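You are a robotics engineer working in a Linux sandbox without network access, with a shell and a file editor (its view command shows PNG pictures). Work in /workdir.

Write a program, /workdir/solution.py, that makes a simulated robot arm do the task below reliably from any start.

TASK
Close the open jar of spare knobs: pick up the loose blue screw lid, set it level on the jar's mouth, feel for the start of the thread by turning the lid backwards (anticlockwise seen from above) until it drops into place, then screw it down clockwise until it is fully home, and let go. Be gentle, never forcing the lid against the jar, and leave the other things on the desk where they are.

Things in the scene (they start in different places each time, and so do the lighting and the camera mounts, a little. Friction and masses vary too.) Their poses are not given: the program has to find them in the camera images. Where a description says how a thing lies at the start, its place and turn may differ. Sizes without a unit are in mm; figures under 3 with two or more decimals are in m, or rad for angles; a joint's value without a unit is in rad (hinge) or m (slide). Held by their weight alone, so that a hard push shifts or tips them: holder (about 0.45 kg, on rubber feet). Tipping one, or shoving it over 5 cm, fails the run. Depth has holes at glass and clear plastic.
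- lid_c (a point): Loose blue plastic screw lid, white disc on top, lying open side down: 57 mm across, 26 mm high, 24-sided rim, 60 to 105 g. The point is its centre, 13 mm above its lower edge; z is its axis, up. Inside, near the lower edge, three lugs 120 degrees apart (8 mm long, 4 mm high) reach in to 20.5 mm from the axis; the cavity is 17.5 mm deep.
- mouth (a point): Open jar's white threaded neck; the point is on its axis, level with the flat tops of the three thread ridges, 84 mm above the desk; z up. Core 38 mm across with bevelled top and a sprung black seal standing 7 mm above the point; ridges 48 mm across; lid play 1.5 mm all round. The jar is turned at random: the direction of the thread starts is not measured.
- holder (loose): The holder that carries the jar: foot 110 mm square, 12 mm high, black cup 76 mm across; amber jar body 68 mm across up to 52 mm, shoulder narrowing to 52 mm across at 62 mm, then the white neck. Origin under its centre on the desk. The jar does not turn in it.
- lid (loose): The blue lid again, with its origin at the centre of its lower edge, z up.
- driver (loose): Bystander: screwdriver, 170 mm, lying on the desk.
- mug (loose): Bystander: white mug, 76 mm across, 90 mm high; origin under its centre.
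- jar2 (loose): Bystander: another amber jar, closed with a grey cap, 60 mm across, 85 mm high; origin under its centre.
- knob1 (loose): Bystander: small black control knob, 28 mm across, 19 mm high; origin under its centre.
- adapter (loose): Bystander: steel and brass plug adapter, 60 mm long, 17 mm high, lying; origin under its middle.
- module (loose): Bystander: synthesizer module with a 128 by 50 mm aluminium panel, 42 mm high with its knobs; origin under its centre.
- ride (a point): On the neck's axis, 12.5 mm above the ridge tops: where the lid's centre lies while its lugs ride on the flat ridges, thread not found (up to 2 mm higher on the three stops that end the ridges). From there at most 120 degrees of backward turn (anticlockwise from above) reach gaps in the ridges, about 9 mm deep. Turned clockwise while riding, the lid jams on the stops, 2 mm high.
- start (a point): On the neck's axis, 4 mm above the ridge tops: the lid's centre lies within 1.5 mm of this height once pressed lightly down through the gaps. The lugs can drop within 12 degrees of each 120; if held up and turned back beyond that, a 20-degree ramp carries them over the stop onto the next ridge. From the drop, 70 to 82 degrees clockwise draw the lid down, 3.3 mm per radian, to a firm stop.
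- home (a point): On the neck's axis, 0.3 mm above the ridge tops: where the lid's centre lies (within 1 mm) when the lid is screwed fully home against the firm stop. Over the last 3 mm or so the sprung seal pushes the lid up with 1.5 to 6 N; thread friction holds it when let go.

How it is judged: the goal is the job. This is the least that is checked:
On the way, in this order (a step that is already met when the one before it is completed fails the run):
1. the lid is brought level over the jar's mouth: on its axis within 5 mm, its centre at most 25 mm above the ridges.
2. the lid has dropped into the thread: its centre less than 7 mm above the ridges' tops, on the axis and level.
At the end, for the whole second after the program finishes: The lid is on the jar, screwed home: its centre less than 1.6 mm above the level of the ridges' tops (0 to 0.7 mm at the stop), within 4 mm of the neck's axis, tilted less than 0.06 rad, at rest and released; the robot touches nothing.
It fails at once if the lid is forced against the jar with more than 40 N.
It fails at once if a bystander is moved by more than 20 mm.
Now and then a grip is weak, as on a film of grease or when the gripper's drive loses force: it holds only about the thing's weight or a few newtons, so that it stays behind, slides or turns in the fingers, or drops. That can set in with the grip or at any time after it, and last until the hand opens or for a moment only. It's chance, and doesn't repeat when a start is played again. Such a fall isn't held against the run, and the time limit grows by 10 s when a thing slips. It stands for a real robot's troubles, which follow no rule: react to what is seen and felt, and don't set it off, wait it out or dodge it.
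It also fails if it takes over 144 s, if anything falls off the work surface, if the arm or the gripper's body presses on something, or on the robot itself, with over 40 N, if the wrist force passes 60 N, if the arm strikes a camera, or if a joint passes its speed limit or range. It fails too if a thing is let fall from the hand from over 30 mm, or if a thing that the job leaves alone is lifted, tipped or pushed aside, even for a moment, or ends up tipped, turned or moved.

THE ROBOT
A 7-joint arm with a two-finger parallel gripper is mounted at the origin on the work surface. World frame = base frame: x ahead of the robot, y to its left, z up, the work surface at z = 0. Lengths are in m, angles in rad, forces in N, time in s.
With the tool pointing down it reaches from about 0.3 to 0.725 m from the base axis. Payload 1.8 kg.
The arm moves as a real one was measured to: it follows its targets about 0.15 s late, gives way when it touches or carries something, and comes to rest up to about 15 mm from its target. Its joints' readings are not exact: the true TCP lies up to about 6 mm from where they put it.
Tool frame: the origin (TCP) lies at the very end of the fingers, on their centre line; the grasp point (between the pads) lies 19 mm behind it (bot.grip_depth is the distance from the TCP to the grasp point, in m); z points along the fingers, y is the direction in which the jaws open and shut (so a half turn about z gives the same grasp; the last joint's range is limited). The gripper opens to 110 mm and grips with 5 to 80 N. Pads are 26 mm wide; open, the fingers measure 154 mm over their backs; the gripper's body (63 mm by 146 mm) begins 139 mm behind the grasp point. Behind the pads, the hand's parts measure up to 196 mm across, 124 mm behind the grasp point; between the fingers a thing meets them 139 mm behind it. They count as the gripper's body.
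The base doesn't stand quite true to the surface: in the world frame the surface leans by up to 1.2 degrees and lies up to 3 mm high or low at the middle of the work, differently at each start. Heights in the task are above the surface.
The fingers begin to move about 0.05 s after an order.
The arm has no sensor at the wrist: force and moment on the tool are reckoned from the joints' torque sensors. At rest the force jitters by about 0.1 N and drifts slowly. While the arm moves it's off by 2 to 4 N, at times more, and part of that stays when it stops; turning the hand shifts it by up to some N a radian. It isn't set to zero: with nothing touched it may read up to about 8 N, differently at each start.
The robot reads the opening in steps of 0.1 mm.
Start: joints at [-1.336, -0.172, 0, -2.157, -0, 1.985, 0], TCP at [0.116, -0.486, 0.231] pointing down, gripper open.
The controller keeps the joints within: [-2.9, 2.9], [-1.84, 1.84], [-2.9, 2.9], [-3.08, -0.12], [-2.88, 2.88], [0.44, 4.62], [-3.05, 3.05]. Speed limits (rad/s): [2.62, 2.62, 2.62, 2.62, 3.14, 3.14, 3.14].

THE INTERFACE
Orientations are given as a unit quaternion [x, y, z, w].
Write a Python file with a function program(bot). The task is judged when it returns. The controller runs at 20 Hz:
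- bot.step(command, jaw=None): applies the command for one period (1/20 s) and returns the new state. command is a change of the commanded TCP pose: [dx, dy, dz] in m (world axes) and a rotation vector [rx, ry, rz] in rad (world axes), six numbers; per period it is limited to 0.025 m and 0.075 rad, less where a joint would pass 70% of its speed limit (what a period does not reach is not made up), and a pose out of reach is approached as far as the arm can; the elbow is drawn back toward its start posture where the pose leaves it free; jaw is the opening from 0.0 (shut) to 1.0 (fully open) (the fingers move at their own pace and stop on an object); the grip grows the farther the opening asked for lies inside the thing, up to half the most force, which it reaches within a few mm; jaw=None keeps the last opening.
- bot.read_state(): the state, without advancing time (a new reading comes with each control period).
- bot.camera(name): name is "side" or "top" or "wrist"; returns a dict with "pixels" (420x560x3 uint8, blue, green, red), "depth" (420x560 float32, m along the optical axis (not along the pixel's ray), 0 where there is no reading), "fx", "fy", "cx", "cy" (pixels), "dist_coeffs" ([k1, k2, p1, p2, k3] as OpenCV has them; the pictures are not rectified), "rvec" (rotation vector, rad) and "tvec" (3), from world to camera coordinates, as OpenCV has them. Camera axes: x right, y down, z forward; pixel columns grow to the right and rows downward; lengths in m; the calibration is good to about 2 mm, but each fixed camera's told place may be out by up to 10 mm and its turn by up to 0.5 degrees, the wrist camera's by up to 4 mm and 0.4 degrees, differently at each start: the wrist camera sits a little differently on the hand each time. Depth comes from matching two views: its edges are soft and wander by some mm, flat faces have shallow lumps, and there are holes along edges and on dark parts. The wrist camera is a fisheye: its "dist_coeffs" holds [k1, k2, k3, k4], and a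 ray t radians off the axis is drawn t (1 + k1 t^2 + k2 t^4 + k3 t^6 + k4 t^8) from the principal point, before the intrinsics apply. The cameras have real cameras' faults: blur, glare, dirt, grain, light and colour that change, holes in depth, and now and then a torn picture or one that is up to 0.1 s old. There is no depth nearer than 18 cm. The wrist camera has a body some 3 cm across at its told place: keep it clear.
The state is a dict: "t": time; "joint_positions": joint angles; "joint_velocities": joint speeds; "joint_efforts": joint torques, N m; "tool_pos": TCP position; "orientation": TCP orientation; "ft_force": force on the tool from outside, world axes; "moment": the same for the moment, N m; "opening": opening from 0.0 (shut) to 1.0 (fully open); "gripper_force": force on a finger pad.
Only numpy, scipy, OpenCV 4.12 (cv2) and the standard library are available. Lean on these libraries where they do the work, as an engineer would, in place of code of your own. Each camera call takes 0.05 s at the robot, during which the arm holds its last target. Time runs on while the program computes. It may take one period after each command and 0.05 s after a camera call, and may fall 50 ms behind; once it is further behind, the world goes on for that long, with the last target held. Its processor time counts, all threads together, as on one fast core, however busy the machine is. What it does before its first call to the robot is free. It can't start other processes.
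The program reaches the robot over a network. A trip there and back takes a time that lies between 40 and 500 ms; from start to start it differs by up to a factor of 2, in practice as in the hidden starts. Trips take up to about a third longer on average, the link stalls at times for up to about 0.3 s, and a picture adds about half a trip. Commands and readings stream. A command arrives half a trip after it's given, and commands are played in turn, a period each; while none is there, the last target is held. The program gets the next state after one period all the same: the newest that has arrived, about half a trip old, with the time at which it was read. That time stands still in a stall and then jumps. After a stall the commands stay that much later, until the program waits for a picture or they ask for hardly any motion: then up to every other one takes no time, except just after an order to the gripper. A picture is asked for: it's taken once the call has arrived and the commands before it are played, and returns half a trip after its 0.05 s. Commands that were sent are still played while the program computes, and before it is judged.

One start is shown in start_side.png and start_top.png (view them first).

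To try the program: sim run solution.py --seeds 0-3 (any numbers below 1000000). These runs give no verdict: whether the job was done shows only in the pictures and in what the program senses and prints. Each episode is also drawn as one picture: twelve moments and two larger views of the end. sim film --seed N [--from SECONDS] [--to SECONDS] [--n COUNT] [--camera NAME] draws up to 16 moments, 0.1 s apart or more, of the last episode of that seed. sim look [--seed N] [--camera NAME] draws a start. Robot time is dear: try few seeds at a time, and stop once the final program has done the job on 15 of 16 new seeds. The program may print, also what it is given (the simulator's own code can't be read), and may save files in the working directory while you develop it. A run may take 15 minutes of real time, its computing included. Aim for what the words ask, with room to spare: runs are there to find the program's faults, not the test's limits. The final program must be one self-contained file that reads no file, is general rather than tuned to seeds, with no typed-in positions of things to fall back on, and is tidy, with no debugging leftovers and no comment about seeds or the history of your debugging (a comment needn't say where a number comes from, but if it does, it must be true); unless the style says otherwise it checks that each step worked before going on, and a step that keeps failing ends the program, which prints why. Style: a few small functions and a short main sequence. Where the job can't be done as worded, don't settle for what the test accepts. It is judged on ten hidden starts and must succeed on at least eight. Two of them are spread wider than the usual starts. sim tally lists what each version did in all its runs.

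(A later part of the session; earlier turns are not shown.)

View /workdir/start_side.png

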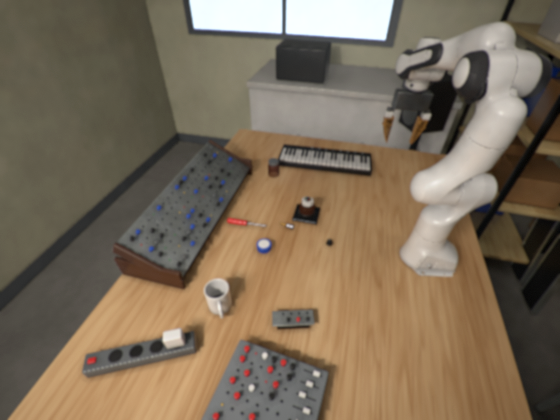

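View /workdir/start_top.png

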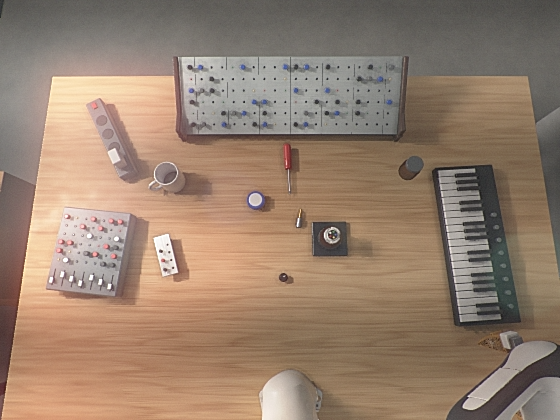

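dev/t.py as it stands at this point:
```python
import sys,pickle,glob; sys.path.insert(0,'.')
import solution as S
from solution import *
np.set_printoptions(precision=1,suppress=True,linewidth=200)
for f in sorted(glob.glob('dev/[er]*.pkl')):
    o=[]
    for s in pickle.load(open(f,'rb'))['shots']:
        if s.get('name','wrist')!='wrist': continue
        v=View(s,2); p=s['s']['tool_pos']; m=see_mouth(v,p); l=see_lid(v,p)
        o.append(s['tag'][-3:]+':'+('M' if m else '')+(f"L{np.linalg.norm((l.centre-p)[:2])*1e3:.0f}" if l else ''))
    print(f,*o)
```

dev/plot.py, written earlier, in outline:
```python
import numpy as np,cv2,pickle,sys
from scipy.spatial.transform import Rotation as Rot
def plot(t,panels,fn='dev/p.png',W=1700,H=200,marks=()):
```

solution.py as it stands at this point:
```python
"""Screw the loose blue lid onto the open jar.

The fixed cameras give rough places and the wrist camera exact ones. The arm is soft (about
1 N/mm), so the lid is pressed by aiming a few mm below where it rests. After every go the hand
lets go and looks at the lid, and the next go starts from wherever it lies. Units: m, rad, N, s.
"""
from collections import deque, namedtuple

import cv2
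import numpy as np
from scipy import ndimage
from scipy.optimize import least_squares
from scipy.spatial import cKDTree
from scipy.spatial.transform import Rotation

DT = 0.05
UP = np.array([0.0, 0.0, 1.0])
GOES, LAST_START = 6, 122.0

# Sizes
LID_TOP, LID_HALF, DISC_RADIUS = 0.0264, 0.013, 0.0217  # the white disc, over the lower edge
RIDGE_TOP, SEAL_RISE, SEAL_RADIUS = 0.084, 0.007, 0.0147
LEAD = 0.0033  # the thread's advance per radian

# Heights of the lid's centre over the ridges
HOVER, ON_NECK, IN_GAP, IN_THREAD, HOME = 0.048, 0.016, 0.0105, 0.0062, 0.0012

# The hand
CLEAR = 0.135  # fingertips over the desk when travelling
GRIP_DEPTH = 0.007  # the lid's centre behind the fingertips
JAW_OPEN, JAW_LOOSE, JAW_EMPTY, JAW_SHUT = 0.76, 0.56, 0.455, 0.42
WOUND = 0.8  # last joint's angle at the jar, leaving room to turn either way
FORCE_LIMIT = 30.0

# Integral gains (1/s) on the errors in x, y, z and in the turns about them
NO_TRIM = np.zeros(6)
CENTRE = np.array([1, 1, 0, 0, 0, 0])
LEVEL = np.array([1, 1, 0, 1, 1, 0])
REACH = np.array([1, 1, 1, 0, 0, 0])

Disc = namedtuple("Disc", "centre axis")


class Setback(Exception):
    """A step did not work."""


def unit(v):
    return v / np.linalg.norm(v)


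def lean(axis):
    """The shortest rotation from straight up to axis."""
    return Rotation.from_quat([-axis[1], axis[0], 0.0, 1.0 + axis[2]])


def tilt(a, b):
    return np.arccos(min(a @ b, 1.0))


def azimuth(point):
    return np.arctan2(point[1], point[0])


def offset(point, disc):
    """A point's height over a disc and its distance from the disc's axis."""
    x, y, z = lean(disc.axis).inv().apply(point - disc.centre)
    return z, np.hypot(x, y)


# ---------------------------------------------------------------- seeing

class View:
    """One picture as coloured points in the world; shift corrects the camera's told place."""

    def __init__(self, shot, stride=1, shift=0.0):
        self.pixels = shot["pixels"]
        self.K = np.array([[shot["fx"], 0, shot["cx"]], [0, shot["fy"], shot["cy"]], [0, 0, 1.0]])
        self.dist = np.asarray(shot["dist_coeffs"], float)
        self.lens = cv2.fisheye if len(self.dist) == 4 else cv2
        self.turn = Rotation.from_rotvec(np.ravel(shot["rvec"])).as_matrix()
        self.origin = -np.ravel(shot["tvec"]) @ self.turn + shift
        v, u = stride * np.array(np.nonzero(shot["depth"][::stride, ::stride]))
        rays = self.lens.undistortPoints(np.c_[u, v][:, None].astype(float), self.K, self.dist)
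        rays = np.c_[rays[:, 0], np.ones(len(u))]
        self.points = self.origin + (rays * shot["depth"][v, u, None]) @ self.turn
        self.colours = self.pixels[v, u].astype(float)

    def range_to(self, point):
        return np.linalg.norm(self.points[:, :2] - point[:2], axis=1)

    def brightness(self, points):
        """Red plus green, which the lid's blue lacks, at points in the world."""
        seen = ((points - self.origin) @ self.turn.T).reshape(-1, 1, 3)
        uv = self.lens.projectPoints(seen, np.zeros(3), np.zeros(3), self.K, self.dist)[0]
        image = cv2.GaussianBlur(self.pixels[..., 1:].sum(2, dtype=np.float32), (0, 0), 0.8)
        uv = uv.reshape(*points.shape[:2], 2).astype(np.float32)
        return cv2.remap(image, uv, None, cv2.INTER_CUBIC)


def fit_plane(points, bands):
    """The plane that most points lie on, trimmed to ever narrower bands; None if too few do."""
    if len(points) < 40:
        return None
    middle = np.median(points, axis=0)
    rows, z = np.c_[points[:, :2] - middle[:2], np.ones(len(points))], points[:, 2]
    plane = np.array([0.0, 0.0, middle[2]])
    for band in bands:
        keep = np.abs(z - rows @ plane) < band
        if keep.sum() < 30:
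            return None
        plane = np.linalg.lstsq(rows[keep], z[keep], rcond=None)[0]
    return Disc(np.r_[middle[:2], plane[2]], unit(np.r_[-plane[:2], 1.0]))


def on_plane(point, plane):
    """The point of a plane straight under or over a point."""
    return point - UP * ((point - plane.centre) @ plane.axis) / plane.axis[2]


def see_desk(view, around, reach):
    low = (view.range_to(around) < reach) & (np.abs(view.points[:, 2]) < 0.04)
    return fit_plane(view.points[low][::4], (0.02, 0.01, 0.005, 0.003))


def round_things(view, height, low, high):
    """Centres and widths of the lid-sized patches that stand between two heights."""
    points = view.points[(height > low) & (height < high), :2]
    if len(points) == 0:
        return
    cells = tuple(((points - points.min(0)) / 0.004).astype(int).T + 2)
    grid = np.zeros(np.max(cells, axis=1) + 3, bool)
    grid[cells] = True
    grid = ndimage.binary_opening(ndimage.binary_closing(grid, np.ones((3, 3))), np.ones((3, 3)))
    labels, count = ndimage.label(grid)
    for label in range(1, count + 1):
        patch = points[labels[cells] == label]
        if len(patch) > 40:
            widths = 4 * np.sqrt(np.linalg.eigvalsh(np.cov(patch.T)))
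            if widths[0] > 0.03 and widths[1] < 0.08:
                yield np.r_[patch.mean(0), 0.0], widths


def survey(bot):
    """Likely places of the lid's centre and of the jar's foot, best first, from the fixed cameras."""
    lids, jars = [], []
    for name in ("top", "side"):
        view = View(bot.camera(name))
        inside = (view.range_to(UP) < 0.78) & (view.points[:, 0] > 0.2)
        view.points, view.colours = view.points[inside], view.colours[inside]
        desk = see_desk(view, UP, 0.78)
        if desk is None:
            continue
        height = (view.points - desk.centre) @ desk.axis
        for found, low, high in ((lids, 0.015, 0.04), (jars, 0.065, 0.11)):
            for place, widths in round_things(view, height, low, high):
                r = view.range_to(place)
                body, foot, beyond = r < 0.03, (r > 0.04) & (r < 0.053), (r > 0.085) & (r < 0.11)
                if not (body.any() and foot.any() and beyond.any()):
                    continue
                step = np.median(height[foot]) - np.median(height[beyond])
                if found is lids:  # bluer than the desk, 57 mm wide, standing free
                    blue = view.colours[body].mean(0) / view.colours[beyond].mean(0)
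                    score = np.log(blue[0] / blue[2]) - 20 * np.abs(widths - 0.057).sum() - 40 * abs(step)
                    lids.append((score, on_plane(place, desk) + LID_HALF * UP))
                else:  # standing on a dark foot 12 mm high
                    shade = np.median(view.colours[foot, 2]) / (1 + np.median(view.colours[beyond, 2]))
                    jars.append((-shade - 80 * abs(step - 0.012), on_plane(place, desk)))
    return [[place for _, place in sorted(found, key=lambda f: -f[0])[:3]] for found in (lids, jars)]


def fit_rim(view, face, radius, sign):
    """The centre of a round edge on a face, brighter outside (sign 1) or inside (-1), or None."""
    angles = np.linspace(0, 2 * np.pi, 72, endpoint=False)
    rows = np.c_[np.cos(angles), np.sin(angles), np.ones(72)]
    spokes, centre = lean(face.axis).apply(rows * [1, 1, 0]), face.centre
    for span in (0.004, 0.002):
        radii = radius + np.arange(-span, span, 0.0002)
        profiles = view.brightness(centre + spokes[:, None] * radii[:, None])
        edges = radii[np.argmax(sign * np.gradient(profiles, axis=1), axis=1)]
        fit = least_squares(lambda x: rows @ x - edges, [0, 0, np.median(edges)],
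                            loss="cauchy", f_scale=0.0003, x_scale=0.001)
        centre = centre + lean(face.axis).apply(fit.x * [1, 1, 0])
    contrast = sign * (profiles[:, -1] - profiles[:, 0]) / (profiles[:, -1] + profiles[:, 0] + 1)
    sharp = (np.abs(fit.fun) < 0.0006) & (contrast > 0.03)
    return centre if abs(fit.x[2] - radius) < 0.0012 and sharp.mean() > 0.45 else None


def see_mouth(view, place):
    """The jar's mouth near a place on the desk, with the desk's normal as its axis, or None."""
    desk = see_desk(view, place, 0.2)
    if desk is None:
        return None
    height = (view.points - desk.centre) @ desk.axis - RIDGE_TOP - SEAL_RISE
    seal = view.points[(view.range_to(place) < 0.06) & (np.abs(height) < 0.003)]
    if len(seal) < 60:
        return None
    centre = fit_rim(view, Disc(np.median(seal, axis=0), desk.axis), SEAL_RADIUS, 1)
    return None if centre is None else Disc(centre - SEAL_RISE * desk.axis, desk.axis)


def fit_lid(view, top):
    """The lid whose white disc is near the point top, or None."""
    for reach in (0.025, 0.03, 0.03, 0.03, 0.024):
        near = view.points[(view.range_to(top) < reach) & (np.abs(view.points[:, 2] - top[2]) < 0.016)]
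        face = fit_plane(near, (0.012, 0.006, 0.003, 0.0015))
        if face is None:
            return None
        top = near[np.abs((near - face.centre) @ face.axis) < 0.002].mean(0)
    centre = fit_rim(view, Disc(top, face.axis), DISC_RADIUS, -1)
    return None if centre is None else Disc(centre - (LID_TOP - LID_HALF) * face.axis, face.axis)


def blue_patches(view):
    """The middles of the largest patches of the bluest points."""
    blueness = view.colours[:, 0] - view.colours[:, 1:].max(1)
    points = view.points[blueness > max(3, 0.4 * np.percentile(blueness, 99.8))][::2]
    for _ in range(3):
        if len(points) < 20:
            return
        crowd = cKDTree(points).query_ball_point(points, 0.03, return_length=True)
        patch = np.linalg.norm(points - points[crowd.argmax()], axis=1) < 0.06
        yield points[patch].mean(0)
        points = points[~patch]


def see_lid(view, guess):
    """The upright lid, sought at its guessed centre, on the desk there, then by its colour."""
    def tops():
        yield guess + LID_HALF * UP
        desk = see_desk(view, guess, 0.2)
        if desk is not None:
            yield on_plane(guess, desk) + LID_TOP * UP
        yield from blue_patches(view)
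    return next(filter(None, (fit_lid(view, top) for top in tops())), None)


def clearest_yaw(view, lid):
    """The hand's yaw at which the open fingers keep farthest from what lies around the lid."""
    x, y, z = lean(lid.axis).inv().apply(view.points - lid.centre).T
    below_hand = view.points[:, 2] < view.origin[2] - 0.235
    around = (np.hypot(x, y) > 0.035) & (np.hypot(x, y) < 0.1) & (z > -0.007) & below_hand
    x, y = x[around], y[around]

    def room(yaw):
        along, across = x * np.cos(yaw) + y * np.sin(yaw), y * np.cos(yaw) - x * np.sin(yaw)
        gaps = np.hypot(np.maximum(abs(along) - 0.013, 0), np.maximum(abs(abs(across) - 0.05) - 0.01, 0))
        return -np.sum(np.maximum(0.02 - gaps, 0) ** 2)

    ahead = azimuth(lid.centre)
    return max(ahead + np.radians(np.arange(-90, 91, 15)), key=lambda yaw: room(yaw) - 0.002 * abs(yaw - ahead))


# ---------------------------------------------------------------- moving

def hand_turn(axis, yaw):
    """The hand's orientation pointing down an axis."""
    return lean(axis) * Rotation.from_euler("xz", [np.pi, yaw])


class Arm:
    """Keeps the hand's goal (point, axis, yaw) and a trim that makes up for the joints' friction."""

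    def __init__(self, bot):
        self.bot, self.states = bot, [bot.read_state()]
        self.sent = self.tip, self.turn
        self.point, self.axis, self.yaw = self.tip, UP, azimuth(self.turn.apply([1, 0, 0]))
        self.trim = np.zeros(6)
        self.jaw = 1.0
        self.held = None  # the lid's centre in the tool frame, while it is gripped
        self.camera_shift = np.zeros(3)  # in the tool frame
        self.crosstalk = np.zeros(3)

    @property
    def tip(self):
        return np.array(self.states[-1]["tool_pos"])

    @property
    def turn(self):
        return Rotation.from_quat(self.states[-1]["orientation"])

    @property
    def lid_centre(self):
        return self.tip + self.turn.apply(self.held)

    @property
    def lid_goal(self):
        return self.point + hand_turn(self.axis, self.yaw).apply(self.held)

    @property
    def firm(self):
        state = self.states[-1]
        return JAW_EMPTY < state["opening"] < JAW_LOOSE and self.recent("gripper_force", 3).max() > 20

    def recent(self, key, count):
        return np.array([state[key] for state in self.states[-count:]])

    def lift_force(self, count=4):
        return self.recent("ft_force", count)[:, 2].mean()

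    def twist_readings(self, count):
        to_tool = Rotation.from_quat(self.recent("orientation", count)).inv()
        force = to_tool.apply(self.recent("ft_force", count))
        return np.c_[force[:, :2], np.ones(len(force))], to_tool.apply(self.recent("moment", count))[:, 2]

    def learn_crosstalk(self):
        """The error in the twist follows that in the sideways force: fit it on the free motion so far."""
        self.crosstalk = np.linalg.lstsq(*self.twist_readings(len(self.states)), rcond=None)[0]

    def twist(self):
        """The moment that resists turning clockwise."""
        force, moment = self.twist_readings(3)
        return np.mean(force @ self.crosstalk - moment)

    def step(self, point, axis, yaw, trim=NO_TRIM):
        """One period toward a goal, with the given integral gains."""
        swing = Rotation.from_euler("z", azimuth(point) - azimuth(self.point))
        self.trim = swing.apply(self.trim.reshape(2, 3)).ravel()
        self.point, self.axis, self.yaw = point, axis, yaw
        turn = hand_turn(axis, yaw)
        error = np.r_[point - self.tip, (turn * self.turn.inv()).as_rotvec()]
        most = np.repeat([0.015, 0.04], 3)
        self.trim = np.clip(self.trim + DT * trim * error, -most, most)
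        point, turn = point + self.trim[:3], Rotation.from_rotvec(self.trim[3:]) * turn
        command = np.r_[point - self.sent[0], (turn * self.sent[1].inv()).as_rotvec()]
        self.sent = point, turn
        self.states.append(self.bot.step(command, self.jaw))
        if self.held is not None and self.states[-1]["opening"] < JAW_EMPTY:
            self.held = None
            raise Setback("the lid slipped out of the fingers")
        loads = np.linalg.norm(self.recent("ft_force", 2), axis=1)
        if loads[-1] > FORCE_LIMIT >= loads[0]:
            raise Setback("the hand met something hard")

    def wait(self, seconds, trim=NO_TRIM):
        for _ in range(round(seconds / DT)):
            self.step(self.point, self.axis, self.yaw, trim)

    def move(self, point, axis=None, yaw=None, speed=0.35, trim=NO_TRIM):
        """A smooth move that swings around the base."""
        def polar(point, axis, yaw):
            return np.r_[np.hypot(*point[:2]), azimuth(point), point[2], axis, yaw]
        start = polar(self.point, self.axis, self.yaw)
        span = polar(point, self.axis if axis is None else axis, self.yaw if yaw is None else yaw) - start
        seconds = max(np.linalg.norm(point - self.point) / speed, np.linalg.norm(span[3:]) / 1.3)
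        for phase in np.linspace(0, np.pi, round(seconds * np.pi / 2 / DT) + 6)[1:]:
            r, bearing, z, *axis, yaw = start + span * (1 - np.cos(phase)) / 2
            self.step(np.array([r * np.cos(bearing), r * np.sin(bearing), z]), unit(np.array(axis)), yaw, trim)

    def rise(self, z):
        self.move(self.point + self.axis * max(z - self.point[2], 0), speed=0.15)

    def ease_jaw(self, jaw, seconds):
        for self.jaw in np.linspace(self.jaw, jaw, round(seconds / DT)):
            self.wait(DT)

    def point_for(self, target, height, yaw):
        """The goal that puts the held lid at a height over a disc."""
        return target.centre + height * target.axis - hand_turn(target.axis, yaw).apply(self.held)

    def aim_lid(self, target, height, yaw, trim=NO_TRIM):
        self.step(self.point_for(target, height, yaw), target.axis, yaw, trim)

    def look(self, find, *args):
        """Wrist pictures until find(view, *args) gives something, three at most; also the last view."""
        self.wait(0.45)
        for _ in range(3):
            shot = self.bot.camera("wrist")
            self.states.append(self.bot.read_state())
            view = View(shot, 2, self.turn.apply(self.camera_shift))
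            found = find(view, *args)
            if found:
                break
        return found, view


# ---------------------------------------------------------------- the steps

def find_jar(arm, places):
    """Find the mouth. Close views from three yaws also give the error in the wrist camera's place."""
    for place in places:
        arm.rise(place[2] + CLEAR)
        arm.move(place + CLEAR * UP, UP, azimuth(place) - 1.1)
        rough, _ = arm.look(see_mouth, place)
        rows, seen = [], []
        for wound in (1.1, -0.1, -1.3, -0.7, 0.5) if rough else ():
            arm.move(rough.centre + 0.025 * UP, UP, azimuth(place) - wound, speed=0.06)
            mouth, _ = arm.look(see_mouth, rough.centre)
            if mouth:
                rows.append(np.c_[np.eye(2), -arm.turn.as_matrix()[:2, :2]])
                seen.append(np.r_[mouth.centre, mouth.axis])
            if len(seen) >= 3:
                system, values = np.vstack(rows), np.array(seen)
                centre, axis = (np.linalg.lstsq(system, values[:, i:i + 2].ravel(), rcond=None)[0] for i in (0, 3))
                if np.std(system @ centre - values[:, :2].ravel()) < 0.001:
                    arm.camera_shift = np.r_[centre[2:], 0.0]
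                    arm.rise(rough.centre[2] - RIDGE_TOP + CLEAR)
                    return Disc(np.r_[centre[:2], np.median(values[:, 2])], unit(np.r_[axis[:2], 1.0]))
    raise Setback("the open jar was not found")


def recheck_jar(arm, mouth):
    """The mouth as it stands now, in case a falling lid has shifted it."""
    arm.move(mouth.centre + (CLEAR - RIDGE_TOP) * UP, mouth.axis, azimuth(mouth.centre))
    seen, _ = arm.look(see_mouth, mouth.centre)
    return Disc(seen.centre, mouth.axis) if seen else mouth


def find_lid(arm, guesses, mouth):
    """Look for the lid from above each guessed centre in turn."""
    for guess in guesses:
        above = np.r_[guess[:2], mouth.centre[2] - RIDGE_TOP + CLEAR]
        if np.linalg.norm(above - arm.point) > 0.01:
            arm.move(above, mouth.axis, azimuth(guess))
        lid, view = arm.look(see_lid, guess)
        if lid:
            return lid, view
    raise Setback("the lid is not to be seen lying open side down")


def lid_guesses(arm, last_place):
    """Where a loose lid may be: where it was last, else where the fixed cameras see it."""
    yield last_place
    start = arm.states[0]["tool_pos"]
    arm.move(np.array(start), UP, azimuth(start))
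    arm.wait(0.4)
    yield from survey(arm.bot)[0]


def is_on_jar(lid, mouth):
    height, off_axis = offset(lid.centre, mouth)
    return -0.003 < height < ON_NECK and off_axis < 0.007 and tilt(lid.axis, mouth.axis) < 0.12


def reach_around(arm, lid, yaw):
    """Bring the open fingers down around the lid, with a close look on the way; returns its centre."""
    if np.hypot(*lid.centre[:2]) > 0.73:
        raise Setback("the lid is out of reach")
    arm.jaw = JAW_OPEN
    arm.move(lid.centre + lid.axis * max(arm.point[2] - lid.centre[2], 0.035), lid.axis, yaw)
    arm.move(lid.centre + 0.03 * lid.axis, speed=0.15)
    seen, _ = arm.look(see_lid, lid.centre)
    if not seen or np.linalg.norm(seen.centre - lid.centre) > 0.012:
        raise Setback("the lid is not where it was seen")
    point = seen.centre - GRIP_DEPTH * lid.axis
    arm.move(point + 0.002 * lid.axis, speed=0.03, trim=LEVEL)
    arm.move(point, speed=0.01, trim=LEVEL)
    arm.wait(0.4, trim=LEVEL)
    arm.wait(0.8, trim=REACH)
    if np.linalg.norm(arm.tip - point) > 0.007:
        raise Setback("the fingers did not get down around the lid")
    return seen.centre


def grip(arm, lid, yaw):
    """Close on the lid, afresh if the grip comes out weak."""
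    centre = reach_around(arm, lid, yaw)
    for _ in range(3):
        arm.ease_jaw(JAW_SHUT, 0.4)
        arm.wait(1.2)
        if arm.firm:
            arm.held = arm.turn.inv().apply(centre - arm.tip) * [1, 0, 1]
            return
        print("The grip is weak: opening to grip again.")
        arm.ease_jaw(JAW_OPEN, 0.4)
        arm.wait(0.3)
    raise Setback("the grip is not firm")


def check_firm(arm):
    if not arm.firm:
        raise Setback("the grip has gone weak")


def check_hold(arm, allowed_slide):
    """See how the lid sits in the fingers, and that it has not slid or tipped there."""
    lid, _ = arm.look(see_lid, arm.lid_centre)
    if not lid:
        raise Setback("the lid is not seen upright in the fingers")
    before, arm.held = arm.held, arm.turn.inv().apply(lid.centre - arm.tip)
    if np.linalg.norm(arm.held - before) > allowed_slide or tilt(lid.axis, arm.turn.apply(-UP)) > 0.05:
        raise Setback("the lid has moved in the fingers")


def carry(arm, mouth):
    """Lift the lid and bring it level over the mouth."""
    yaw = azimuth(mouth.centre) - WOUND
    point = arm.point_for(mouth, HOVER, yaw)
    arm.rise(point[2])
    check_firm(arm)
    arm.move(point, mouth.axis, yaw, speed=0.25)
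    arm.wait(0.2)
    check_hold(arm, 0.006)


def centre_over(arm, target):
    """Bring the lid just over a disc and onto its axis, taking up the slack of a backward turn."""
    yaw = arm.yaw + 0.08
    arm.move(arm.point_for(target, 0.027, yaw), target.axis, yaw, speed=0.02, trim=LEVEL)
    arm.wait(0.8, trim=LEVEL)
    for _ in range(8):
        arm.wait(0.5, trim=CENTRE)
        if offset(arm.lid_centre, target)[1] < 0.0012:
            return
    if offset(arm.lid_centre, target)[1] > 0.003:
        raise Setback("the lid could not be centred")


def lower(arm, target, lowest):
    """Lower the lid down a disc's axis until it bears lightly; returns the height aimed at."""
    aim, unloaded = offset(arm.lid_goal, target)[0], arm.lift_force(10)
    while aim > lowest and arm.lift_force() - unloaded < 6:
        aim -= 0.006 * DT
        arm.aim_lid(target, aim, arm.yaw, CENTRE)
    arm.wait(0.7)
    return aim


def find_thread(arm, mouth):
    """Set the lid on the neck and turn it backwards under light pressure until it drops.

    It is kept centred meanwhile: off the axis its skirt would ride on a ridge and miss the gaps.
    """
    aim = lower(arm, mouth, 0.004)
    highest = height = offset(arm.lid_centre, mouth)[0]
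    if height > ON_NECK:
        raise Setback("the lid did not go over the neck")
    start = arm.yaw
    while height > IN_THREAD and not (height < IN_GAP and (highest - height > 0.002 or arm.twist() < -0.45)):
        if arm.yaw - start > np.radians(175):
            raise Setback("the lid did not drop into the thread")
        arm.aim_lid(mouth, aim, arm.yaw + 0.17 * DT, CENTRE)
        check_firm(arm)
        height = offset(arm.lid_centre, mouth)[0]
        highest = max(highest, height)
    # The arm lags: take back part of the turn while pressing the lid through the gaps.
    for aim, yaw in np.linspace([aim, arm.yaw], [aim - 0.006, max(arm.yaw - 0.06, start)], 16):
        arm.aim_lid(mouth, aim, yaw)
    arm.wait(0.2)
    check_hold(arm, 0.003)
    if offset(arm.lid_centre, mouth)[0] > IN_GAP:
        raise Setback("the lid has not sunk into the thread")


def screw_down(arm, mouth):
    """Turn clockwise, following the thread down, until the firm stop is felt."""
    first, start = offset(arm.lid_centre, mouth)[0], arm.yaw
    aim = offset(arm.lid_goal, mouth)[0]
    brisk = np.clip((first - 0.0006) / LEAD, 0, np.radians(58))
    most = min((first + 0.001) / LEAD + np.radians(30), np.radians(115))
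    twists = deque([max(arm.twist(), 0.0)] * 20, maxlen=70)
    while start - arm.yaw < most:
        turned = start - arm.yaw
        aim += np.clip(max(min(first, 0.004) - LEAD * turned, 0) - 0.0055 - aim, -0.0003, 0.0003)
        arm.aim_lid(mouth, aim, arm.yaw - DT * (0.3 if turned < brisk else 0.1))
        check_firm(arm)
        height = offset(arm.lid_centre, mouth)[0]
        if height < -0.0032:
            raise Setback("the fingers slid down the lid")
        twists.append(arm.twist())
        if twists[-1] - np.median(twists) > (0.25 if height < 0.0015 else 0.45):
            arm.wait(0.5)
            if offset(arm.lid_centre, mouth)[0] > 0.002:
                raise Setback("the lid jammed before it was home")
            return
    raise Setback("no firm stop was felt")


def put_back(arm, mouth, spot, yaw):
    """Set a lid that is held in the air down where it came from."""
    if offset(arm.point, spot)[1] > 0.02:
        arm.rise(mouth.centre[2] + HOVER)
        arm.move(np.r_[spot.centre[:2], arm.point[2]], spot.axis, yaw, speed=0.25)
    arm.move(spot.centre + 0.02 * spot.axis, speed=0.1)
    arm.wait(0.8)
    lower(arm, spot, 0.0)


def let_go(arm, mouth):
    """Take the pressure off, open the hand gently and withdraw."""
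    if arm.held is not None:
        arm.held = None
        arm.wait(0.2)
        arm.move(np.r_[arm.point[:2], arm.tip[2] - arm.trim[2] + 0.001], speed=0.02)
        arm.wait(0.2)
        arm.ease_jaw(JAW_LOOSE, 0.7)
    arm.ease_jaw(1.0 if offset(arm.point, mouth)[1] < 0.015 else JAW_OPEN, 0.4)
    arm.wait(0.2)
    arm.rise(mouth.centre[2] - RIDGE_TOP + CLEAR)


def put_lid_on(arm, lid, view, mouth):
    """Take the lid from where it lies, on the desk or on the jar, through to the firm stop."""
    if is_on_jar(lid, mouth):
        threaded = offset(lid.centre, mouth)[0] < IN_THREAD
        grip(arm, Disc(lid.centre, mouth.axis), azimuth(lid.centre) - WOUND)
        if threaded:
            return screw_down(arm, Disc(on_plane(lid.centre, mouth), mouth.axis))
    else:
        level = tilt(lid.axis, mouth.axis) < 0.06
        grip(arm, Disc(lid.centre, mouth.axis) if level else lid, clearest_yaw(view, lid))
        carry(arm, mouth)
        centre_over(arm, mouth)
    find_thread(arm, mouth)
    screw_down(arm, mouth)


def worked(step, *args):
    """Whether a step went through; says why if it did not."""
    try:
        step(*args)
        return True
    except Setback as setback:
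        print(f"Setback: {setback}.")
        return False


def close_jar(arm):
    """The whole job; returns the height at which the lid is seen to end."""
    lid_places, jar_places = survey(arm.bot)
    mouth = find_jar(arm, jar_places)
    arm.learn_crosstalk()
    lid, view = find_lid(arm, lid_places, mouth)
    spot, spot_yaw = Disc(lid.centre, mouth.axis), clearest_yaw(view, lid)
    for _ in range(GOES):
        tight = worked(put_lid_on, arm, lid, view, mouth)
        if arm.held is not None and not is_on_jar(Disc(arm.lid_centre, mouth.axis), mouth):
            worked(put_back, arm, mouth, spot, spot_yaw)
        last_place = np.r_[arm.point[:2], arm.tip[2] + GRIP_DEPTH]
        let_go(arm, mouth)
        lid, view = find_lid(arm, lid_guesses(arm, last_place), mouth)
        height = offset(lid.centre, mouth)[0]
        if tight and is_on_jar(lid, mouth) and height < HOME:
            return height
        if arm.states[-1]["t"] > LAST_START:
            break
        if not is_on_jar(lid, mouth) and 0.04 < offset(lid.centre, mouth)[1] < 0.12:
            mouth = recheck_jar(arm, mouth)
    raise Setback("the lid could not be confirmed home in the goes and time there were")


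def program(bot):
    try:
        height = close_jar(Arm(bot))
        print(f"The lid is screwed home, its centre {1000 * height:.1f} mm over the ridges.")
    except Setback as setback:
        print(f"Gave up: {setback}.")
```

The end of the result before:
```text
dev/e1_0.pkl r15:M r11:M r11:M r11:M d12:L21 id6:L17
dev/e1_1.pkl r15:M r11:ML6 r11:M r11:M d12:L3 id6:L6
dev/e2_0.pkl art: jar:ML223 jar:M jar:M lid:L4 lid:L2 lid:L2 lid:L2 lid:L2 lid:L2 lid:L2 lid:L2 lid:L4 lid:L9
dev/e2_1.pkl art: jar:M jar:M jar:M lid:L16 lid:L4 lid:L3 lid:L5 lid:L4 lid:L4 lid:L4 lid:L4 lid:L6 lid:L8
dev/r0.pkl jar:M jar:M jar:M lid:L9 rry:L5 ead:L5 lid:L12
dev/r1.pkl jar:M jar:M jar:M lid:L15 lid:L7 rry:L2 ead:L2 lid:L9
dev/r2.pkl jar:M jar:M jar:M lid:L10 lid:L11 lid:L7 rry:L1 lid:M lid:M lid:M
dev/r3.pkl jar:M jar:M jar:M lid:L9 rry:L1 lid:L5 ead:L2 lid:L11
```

```bash
cd /workdir; python3 - <<'E'
s=open('solution.py').read()
a='''        top = near[np.abs((near - face.centre) @ face.axis) < 0.002].mean(0)
    centre = fit_rim(view, Disc(top, face.axis), DISC_RADIUS, -1)
'''
b='''        flat = np.abs((near - face.centre) @ face.axis) < 0.002
        top = near[flat].mean(0)
    centre = fit_rim(view, Disc(top, face.axis), DISC_RADIUS, -1) if flat.mean() > 0.8 else None
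'''
assert a in s; open('solution.py','w').write(s.replace(a,b))
E
python3 dev/t.py; cat solution.py dev/wrap.txt > dev/run.py; sim run dev/run.py --seeds 4-7
```

```text
dev/e1_0.pkl r15:M r11:M r11:M r11:M d12:L21 id6:L17
dev/e1_1.pkl r15:M r11:M r11:M r11:M d12:L3 id6:L6
dev/e2_0.pkl art: jar:ML223 jar:M jar:M lid:L4 lid:L2 lid:L2 lid:L2 lid:L2 lid:L2 lid:L2 lid:L2 lid:L4 lid:L9
dev/e2_1.pkl art: jar:M jar:M jar:M lid:L16 lid:L4 lid:L3 lid:L5 lid:L4 lid:L4 lid:L4 lid:L4 lid:L6 lid:L8
dev/r0.pkl jar:M jar:M jar:M lid:L9 rry:L5 ead:L5 lid:L12
dev/r1.pkl jar:M jar:M jar:M lid:L15 lid:L7 rry:L2 ead:L2 lid:L9
dev/r2.pkl jar:M jar:M jar:M lid:L10 lid:L11 lid:L7 rry:L1 lid:M lid:M lid:M
dev/r3.pkl jar:M jar:M jar:M lid:L9 rry:L1 lid:L5 ead:L2 lid:L11
seed 4: ran (59.03 s, 0.12 s of it while the program computed)
  peaks (forces smoothed over 0.04 s; joint_speed as a share of its limit): {'wrist_N': 6.58, 'joint_speed': 0.35}
  printed:
      14.1 find_jar [569.5 135.5  86.4] [ 1.  15.3] shift [-2.1  0.2  0. ]
      17.6 find_lid rel [  13.  -257.1  -73.6] tilt 0.012
      25.6 grip  held [-0.   0.  -6.6] rel [  13.  -254.3  -74.5] dyaw -1 tw -0.03
      30.2 carry  held [-0.1 -0.2 -6.3] rel [11.   9.3 42.5] dyaw -21 tw -0.02
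      36.9 centre_over  held [-0.1 -0.2 -6.3] rel [ 1.9  0.4 25.4] dyaw 5 tw -0.01
      41.5 lower  held [-0.1 -0.2 -6.3] rel [-0.3  0.5 10.8] dyaw 0 tw 0.01
      44.2 find_thread  held [-0.1 -0.1 -6.4] rel [0.7 0.8 3.4] dyaw 3 tw 0.10
      53.1 screw_down  held [-0.1 -0.1 -6.4] rel [ 0.6  1.5 -0.4] dyaw -81 tw 0.62
      56.4 let_go 
      57.5 find_lid rel [1.2 0.7 1. ] tilt 0.002
    The lid is screwed home, its centre 1.0 mm over the ridges.
    file 5 shots 11
seed 5: ran (83.83 s, 0.26 s of it while the program computed)
  peaks (forces smoothed over 0.04 s; joint_speed as a share of its limit): {'wrist_N': 11.36, 'joint_speed': 0.34}
  printed:
      13.2 find_jar [ 404.7 -231.6   78.3] [ 2.  -1.9] shift [-3.5 -1.   0. ]
      16.7 find_lid rel [205.6 416.7 -64.4] tilt 0.015
      25.0 grip  held [ 0.2 -0.  -6.7] rel [204.4 418.3 -64.4] dyaw -15 tw -0.01
      31.1 carry  held [-0.9 -0.3 -6.7] rel [ 2.1  2.  45.1] dyaw -78 tw -0.01
      35.8 centre_over  held [-0.9 -0.3 -6.7] rel [-0.4 -0.5 26.1] dyaw 5 tw -0.00
      40.2 lower  held [-0.9 -0.3 -6.7] rel [ 1.6 -0.2 12.6] dyaw 0 tw -0.17
      50.1 find_thread  held [-0.2 -0.3 -6.8] rel [-0.8  0.3  4. ] dyaw 72 tw 0.61
    Setback: no firm stop was felt.
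      66.8 let_go 
      68.0 find_lid rel [-1.8 -2.2  1.1] tilt 0.008
      76.1 grip  held [-0.1  0.  -7.7] rel [-1.9 -1.6  1. ] dyaw 39 tw -0.01
      77.6 screw_down  held [-0.1  0.  -7.7] rel [-1.7 -2.2  0.7] dyaw -10 tw 0.25
      81.0 let_go 
      82.2 find_lid rel [-1.8 -2.7  1. ] tilt 0.005
    The lid is screwed home, its centre 1.0 mm over the ridges.
    file 7 shots 13
seed 6: ran (67.03 s, 0.12 s of it while the program computed)
  peaks (forces smoothed over 0.04 s; joint_speed as a share of its limit): {'wrist_N': 15.32, 'joint_speed': 0.34}
  printed:
      14.0 find_jar [619.8 230.7  90.4] [1.3 7. ] shift [-0.4 -0.8  0. ]
      17.4 find_lid rel [ -82.4 -301.1  -73.2] tilt 0.014
      25.5 grip  held [-0.   0.  -6.7] rel [ -82.8 -298.1  -73.6] dyaw 13 tw 0.03
      30.4 carry  held [-0.2 -0.2 -6.6] rel [ 3.5  6.8 44.7] dyaw -33 tw -0.02
      34.5 centre_over  held [-0.2 -0.2 -6.6] rel [ 0.3 -0.8 24.3] dyaw 5 tw -0.00
      39.1 lower  held [-0.2 -0.2 -6.6] rel [-0.6 -0.2 10.1] dyaw 0 tw 0.04
      52.9 find_thread  held [ 0.6 -0.2 -6.7] rel [-2.4 -1.   3.6] dyaw 111 tw -0.34
      61.1 screw_down  held [ 0.6 -0.2 -6.7] rel [-2.2 -0.   0.1] dyaw -79 tw 0.50
      64.5 let_go 
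      65.5 find_lid rel [-1.6 -0.9  0.7] tilt 0.006
    The lid is screwed home, its centre 0.7 mm over the ridges.
    file 6 shots 11
seed 7: ran (63.07 s, 0.11 s of it while the program computed)
  peaks (forces smoothed over 0.04 s; joint_speed as a share of its limit): {'wrist_N': 10.38, 'joint_speed': 0.34}
  printed:
      14.8 find_jar [ 582.5 -104.8   86.8] [-14.4  -1.1] shift [-0.3  1.2  0. ]
      18.2 find_lid rel [-98.2 403.4 -64.6] tilt 0.009
      26.7 grip  held [-0.4 -0.  -6.8] rel [-99.6 404.8 -64.8] dyaw -15 tw -0.03
      32.5 carry  held [-0.7  0.6 -6.8] rel [ 3.9 -5.1 44.7] dyaw -73 tw 0.01
      35.7 centre_over  held [-0.7  0.6 -6.8] rel [-1.  -0.1 23.9] dyaw 5 tw -0.01
      40.3 lower  held [-0.7  0.6 -6.8] rel [ 0.3  0.1 12. ] dyaw 0 tw -0.01
      48.4 find_thread  held [-0.9 -0.2 -6.8] rel [-0.1  0.8  4. ] dyaw 52 tw -0.17
      56.8 screw_down  held [-0.9 -0.2 -6.8] rel [ 0.2  0.9 -0.4] dyaw -84 tw 0.49
      60.2 let_go 
      61.5 find_lid rel [-0.1  0.   0.6] tilt 0.008
    The lid is screwed home, its centre 0.6 mm over the ridges.
    file 4 shots 11
seed 4 drawn, picture: /workdir/pics/film_16_4.png
seed 5 drawn, picture: /workdir/pics/film_16_5.png
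seed 6 drawn, picture: /workdir/pics/film_16_6.png
seed 7 drawn, picture: /workdir/pics/film_16_7.png
4 run
```

```bash
cd /workdir; cat > dev/c.py <<'E'
import sys,pickle; sys.path.insert(0,'dev'); sys.path.insert(0,'.')
from plot import *
from solution import *
def foot(s):
    v=View(s,1); d=see_desk(v,s['s']['tool_pos'],.2); h=(v.points-d.centre)@d.axis
    top=v.points[(h>.085)&(h<.1)&(v.range_to(s['s']['tool_pos'])<.045)][:,:2].mean(0)
    r=v.range_to(top); p=v.points[(h>.009)&(h<.016)&(r<.082)&(r>.06),:2]-top
    return np.degrees(np.angle(np.exp(4j*np.arctan2(p[:,1],p[:,0])).mean())/4)
def panels(i):
    d=pickle.load(open(f'dev/r{i}.pkl','rb')); L=[l for l in d['log']]
    W=[s for s in d['shots'] if s['name']=='wrist']; print(i,'holder turn',round((foot(W[-1])-foot(W[0])+45)%90-45,1))
    k=[j for j,l in enumerate(L) if l['tag'] in('lower','find_thread','screw_down')]; L=L[k[0]:k[-1]+40]
    g=lambda k:np.array([l[k] for l in L]); R=Rot.from_quat(g('orientation')); F=R.inv().apply(g('ft_force')); M=R.inv().apply(g('moment'))
    tw=np.c_[F[:,:2],np.ones(len(F))]@L[-1]['ct']-M[:,2]; print(L[-1]['ct'].round(3))
    P=g('tool_pos')
    return g('t'),[('z',np.clip(np.c_[P[:,2],g('cp')[:,2]]-P[:,2].min(),-1,.025)*1e3),('xy',np.clip((P-P[0])[:,:2]*1e3,-5,5)),('cmd-pos',(g('cp')-P)[:,:2]*1e3),('F',g('ft_force')),('twist, q7dot',np.c_[tw,np.clip(g('joint_velocities')[:,6],-.4,.4)])]
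for n,i in enumerate(sys.argv[1:]):
    t,p=panels(i); plot(t,p,f'dev/p{n}.png')
E
python3 dev/c.py 7 6 5 4
```

View /workdir/dev/p0.png

View /workdir/dev/p1.png

```text
7 holder turn -37.8
[ 0.168 -0.119  0.012]
6 holder turn -1.1
[-0.135 -0.105  0.039]
5 holder turn -2.1
[-0.024 -0.039 -0.026]
4 holder turn -3.9
[ 0.044  0.048 -0.002]
```

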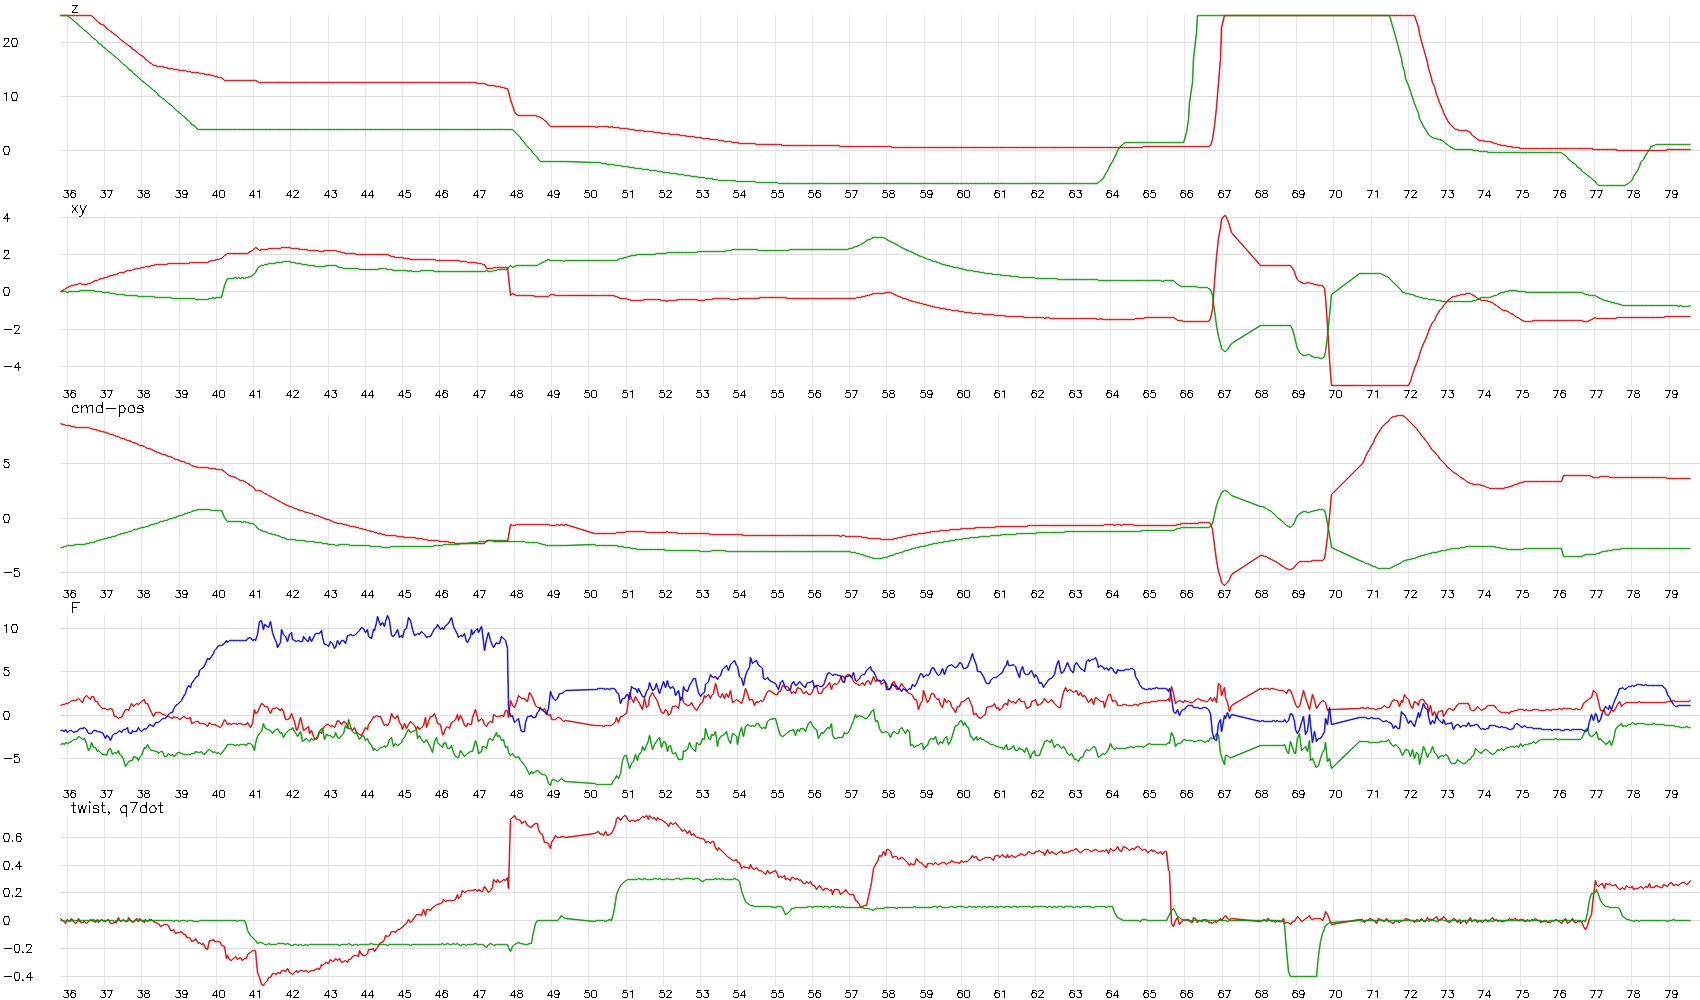

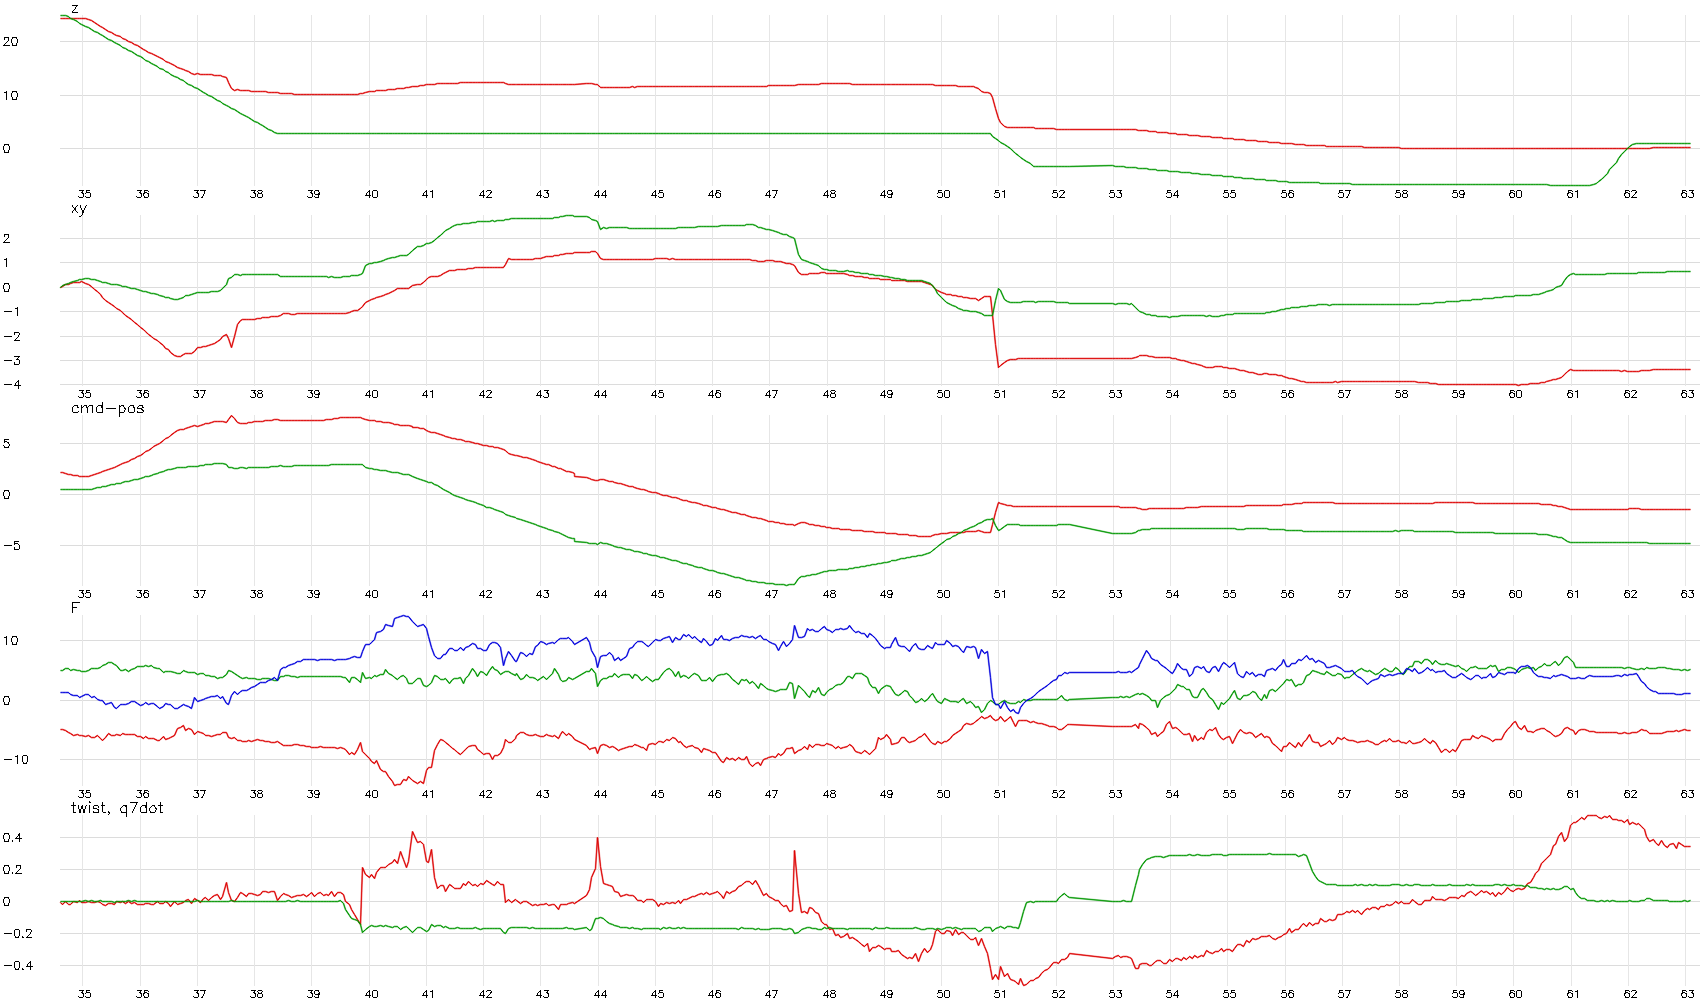

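```bash
cd /workdir; python3 - <<'E'
s=open('solution.py').read()
def rep(a,b):
    global s
    assert s.count(a)==1,(s.count(a),a); s=s.replace(a,b)
def between(a,b,new):
    global s
    i=s.index(a); j=s.index(b,i); s=s[:i]+new+s[j:]
rep("np.r_[centre[:2], np.median(values[:, 2])]","np.r_[centre[:2], rough.centre[2]]")
between("def centre_over","def lower",'''def centre_over(arm, mouth):
    """Bring the lid onto the neck's axis on its way down, so that the joints' friction holds steady."""
    yaw = arm.yaw + 0.08  # takes up the slack of the backward turn
    arm.move(arm.point_for(mouth, 0.036, yaw), mouth.axis, yaw, speed=0.04)
    arm.wait(0.4)
    for aim in np.linspace(0.036, 0.024, 70):
        arm.aim_lid(mouth, aim, yaw, LEVEL if aim > 0.03 else CENTRE)
    for _ in range(15):
        if offset(arm.lid_centre, mouth)[1] < 0.0015:
            return
        arm.wait(0.3, trim=CENTRE)
    raise Setback("the lid could not be centred")


''')
rep("        arm.aim_lid(target, aim, arm.yaw, CENTRE)\n","        arm.aim_lid(target, aim, arm.yaw, CENTRE * (offset(arm.lid_centre, target)[0] > ON_NECK))\n")
rep("    start = arm.yaw\n    while height","    start, free_trim = arm.yaw, arm.trim\n    while height")
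rep('''    # The arm lags: take back part of the turn while pressing the lid through the gaps.
    for aim, yaw in np.linspace([aim, arm.yaw], [aim - 0.006, max(arm.yaw - 0.06, start)], 16):
''','''    # Press the lid through the gaps, taking back the sideways push and the turn that the lag adds.
    for aim, yaw in np.linspace([aim, arm.yaw], [aim - 0.006, max(arm.yaw - 0.06, start)], 16):
        arm.trim = arm.trim + 0.3 * (free_trim - arm.trim)
''')
rep("    twists = deque([max(arm.twist(), 0.0)] * 20, maxlen=70)\n","    twists = deque(maxlen=30)\n")
between("        if twists[-1] - np.median","    raise Setback(\"no firm",'''        if turned >= brisk and height < 0.002 and twists[-1] - min(twists) > 0.24:
            arm.wait(0.3)
            return
        if twists[-1] - max(min(twists), 0) > 0.45:
            raise Setback("the lid jammed before it was home")
''')
open('solution.py','w').write(s)
E
cat solution.py dev/wrap.txt > dev/run.py; sim run dev/run.py --seeds 5,6,8,9
```

```text
seed 5: ran (63.28 s, 0.17 s of it while the program computed)
  peaks (forces smoothed over 0.04 s; joint_speed as a share of its limit): {'wrist_N': 9.44, 'joint_speed': 0.34}
  printed:
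      13.1 find_jar [ 404.8 -231.7   78.4] [ 2.1 -1.8] shift [-3.5 -0.9  0. ]
      16.7 find_lid rel [205.4 416.9 -64.5] tilt 0.010
      25.3 grip  held [ 0.1 -0.  -6.7] rel [204.5 418.2 -64.5] dyaw -30 tw -0.01
      31.4 carry  held [-1.6 -0.3 -6.8] rel [ 2.1  2.6 45.1] dyaw -63 tw -0.01
      36.0 centre_over  held [-1.6 -0.3 -6.8] rel [-0.4 -0.7 26.5] dyaw 5 tw -0.00
      40.1 lower  held [-1.6 -0.3 -6.8] rel [ 0.1  0.7 12.2] dyaw 0 tw -0.41
      48.4 find_thread  held [-0.9 -0.2 -6.9] rel [0.1 0.5 3.8] dyaw 57 tw -0.26
      57.2 screw_down  held [-0.9 -0.2 -6.9] rel [ 1.4  1.5 -0.4] dyaw -85 tw 0.32
      60.5 let_go 
      61.7 find_lid rel [1.2 0.4 0.9] tilt 0.007
    The lid is screwed home, its centre 0.9 mm over the ridges.
    file 9 shots 11
seed 6: ran (66.98 s, 0.12 s of it while the program computed)
  peaks (forces smoothed over 0.04 s; joint_speed as a share of its limit): {'wrist_N': 12.57, 'joint_speed': 0.34}
  printed:
      14.0 find_jar [619.8 230.7  90.6] [1.3 7. ] shift [-0.4 -0.8  0. ]
      17.4 find_lid rel [ -82.4 -301.   -73.4] tilt 0.013
      25.5 grip  held [-0.   0.  -6.7] rel [ -82.8 -298.1  -73.8] dyaw 13 tw 0.03
      30.4 carry  held [-0.2 -0.1 -6.6] rel [ 3.5  6.7 44.7] dyaw -33 tw -0.02
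      34.9 centre_over  held [-0.2 -0.1 -6.6] rel [ 0.5 -0.6 23.2] dyaw 5 tw 0.00
      39.0 lower  held [-0.2 -0.1 -6.6] rel [-2.9 -1.1 12.8] dyaw 0 tw 0.06
      52.6 find_thread  held [ 0.6 -0.1 -6.7] rel [-2.6 -0.5  3.2] dyaw 109 tw -0.20
      61.1 screw_down  held [ 0.6 -0.1 -6.7] rel [-2.1 -0.1 -0.1] dyaw -77 tw 0.41
      64.5 let_go 
      65.5 find_lid rel [-1.4 -0.9  0.5] tilt 0.006
    The lid is screwed home, its centre 0.5 mm over the ridges.
    file 10 shots 11
seed 8: ran (101.79 s, 0.17 s of it while the program computed)
  peaks (forces smoothed over 0.04 s; joint_speed as a share of its limit): {'wrist_N': 7.95, 'joint_speed': 0.44}
  printed:
      15.6 find_jar [475.2 217.9  87. ] [-4.8 11.1] shift [0.1 1.1 0. ]
      19.4 find_lid rel [ 145.3 -286.3  -75.5] tilt 0.014
      28.5 grip  held [-0.4 -0.  -6.9] rel [ 145.1 -283.5  -75.9] dyaw -45 tw -0.00
      33.8 carry  held [-1.3 -0.2 -6.8] rel [ 1.4  1.2 44.6] dyaw 30 tw -0.00
      38.4 centre_over  held [-1.3 -0.2 -6.8] rel [ 0.1 -0.  26.5] dyaw 5 tw -0.00
      42.4 lower  held [-1.3 -0.2 -6.8] rel [0.6 0.2 7.6] dyaw 0 tw -0.03
    Setback: the lid has moved in the fingers.
      51.6 let_go 
      52.9 find_lid rel [-0.5 -3.2  9.3] tilt 0.251
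    The grip is weak: opening to grip again.
      63.5 grip  held [-0.6  0.  -9.4] rel [-1.6 -3.5  8.7] dyaw 40 tw 0.08
      67.5 carry  held [-0.1 -0.1 -8.9] rel [ 5.4  3.8 45.1] dyaw -76 tw -0.01
      72.1 centre_over  held [-0.1 -0.1 -8.9] rel [ 0.5  0.  24.9] dyaw 5 tw -0.01
      76.1 lower  held [-0.1 -0.1 -8.9] rel [-3.6 -1.5 13.1] dyaw 0 tw -0.05
      86.8 find_thread  held [ 0.1 -0.4 -9. ] rel [-1.7 -0.4  3.5] dyaw 78 tw 0.09
      95.5 screw_down  held [ 0.1 -0.4 -9. ] rel [-0.7  1.   0.2] dyaw -82 tw 0.55
      98.8 let_go 
      100.1 find_lid rel [-0.1 -0.3  0.7] tilt 0.007
    The lid is screwed home, its centre 0.7 mm over the ridges.
    file 11 shots 15
seed 9: ran (60.53 s, 0.12 s of it while the program computed)
  peaks (forces smoothed over 0.04 s; joint_speed as a share of its limit): {'wrist_N': 9.85, 'joint_speed': 0.49}
  printed:
      13.1 find_jar [449.9 -28.3  88.9] [ 8.2 21.6] shift [-1.6 -1.7  0. ]
      15.5 find_lid rel [ 92.4 205.6 -68.3] tilt 0.016
      23.6 grip  held [ 0.  -0.  -6.6] rel [ 90.9 206.8 -69.1] dyaw -1 tw 0.00
      28.0 carry  held [-0.7 -0.5 -6.4] rel [ 0.7 -0.4 45.3] dyaw -67 tw -0.01
      32.7 centre_over  held [-0.7 -0.5 -6.4] rel [ 0.   0.3 26.2] dyaw 5 tw -0.00
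      36.7 lower  held [-0.7 -0.5 -6.4] rel [ 0.3 -0.2 11.8] dyaw 0 tw -0.15
      45.1 find_thread  held [-0.4 -0.4 -6.4] rel [-0.8  0.3  3. ] dyaw 58 tw -0.09
      54.6 screw_down  held [-0.4 -0.4 -6.4] rel [ 0.4  1.7 -0.8] dyaw -80 tw 0.33
      57.9 let_go 
      59.0 find_lid rel [0.7 0.1 0.7] tilt 0.006
    The lid is screwed home, its centre 0.7 mm over the ridges.
    file 8 shots 11
seed 5 drawn, picture: /workdir/pics/film_20_5.png
seed 6 drawn, picture: /workdir/pics/film_20_6.png
seed 8 drawn, picture: /workdir/pics/film_20_8.png
seed 9 drawn, picture: /workdir/pics/film_20_9.png
4 run
```

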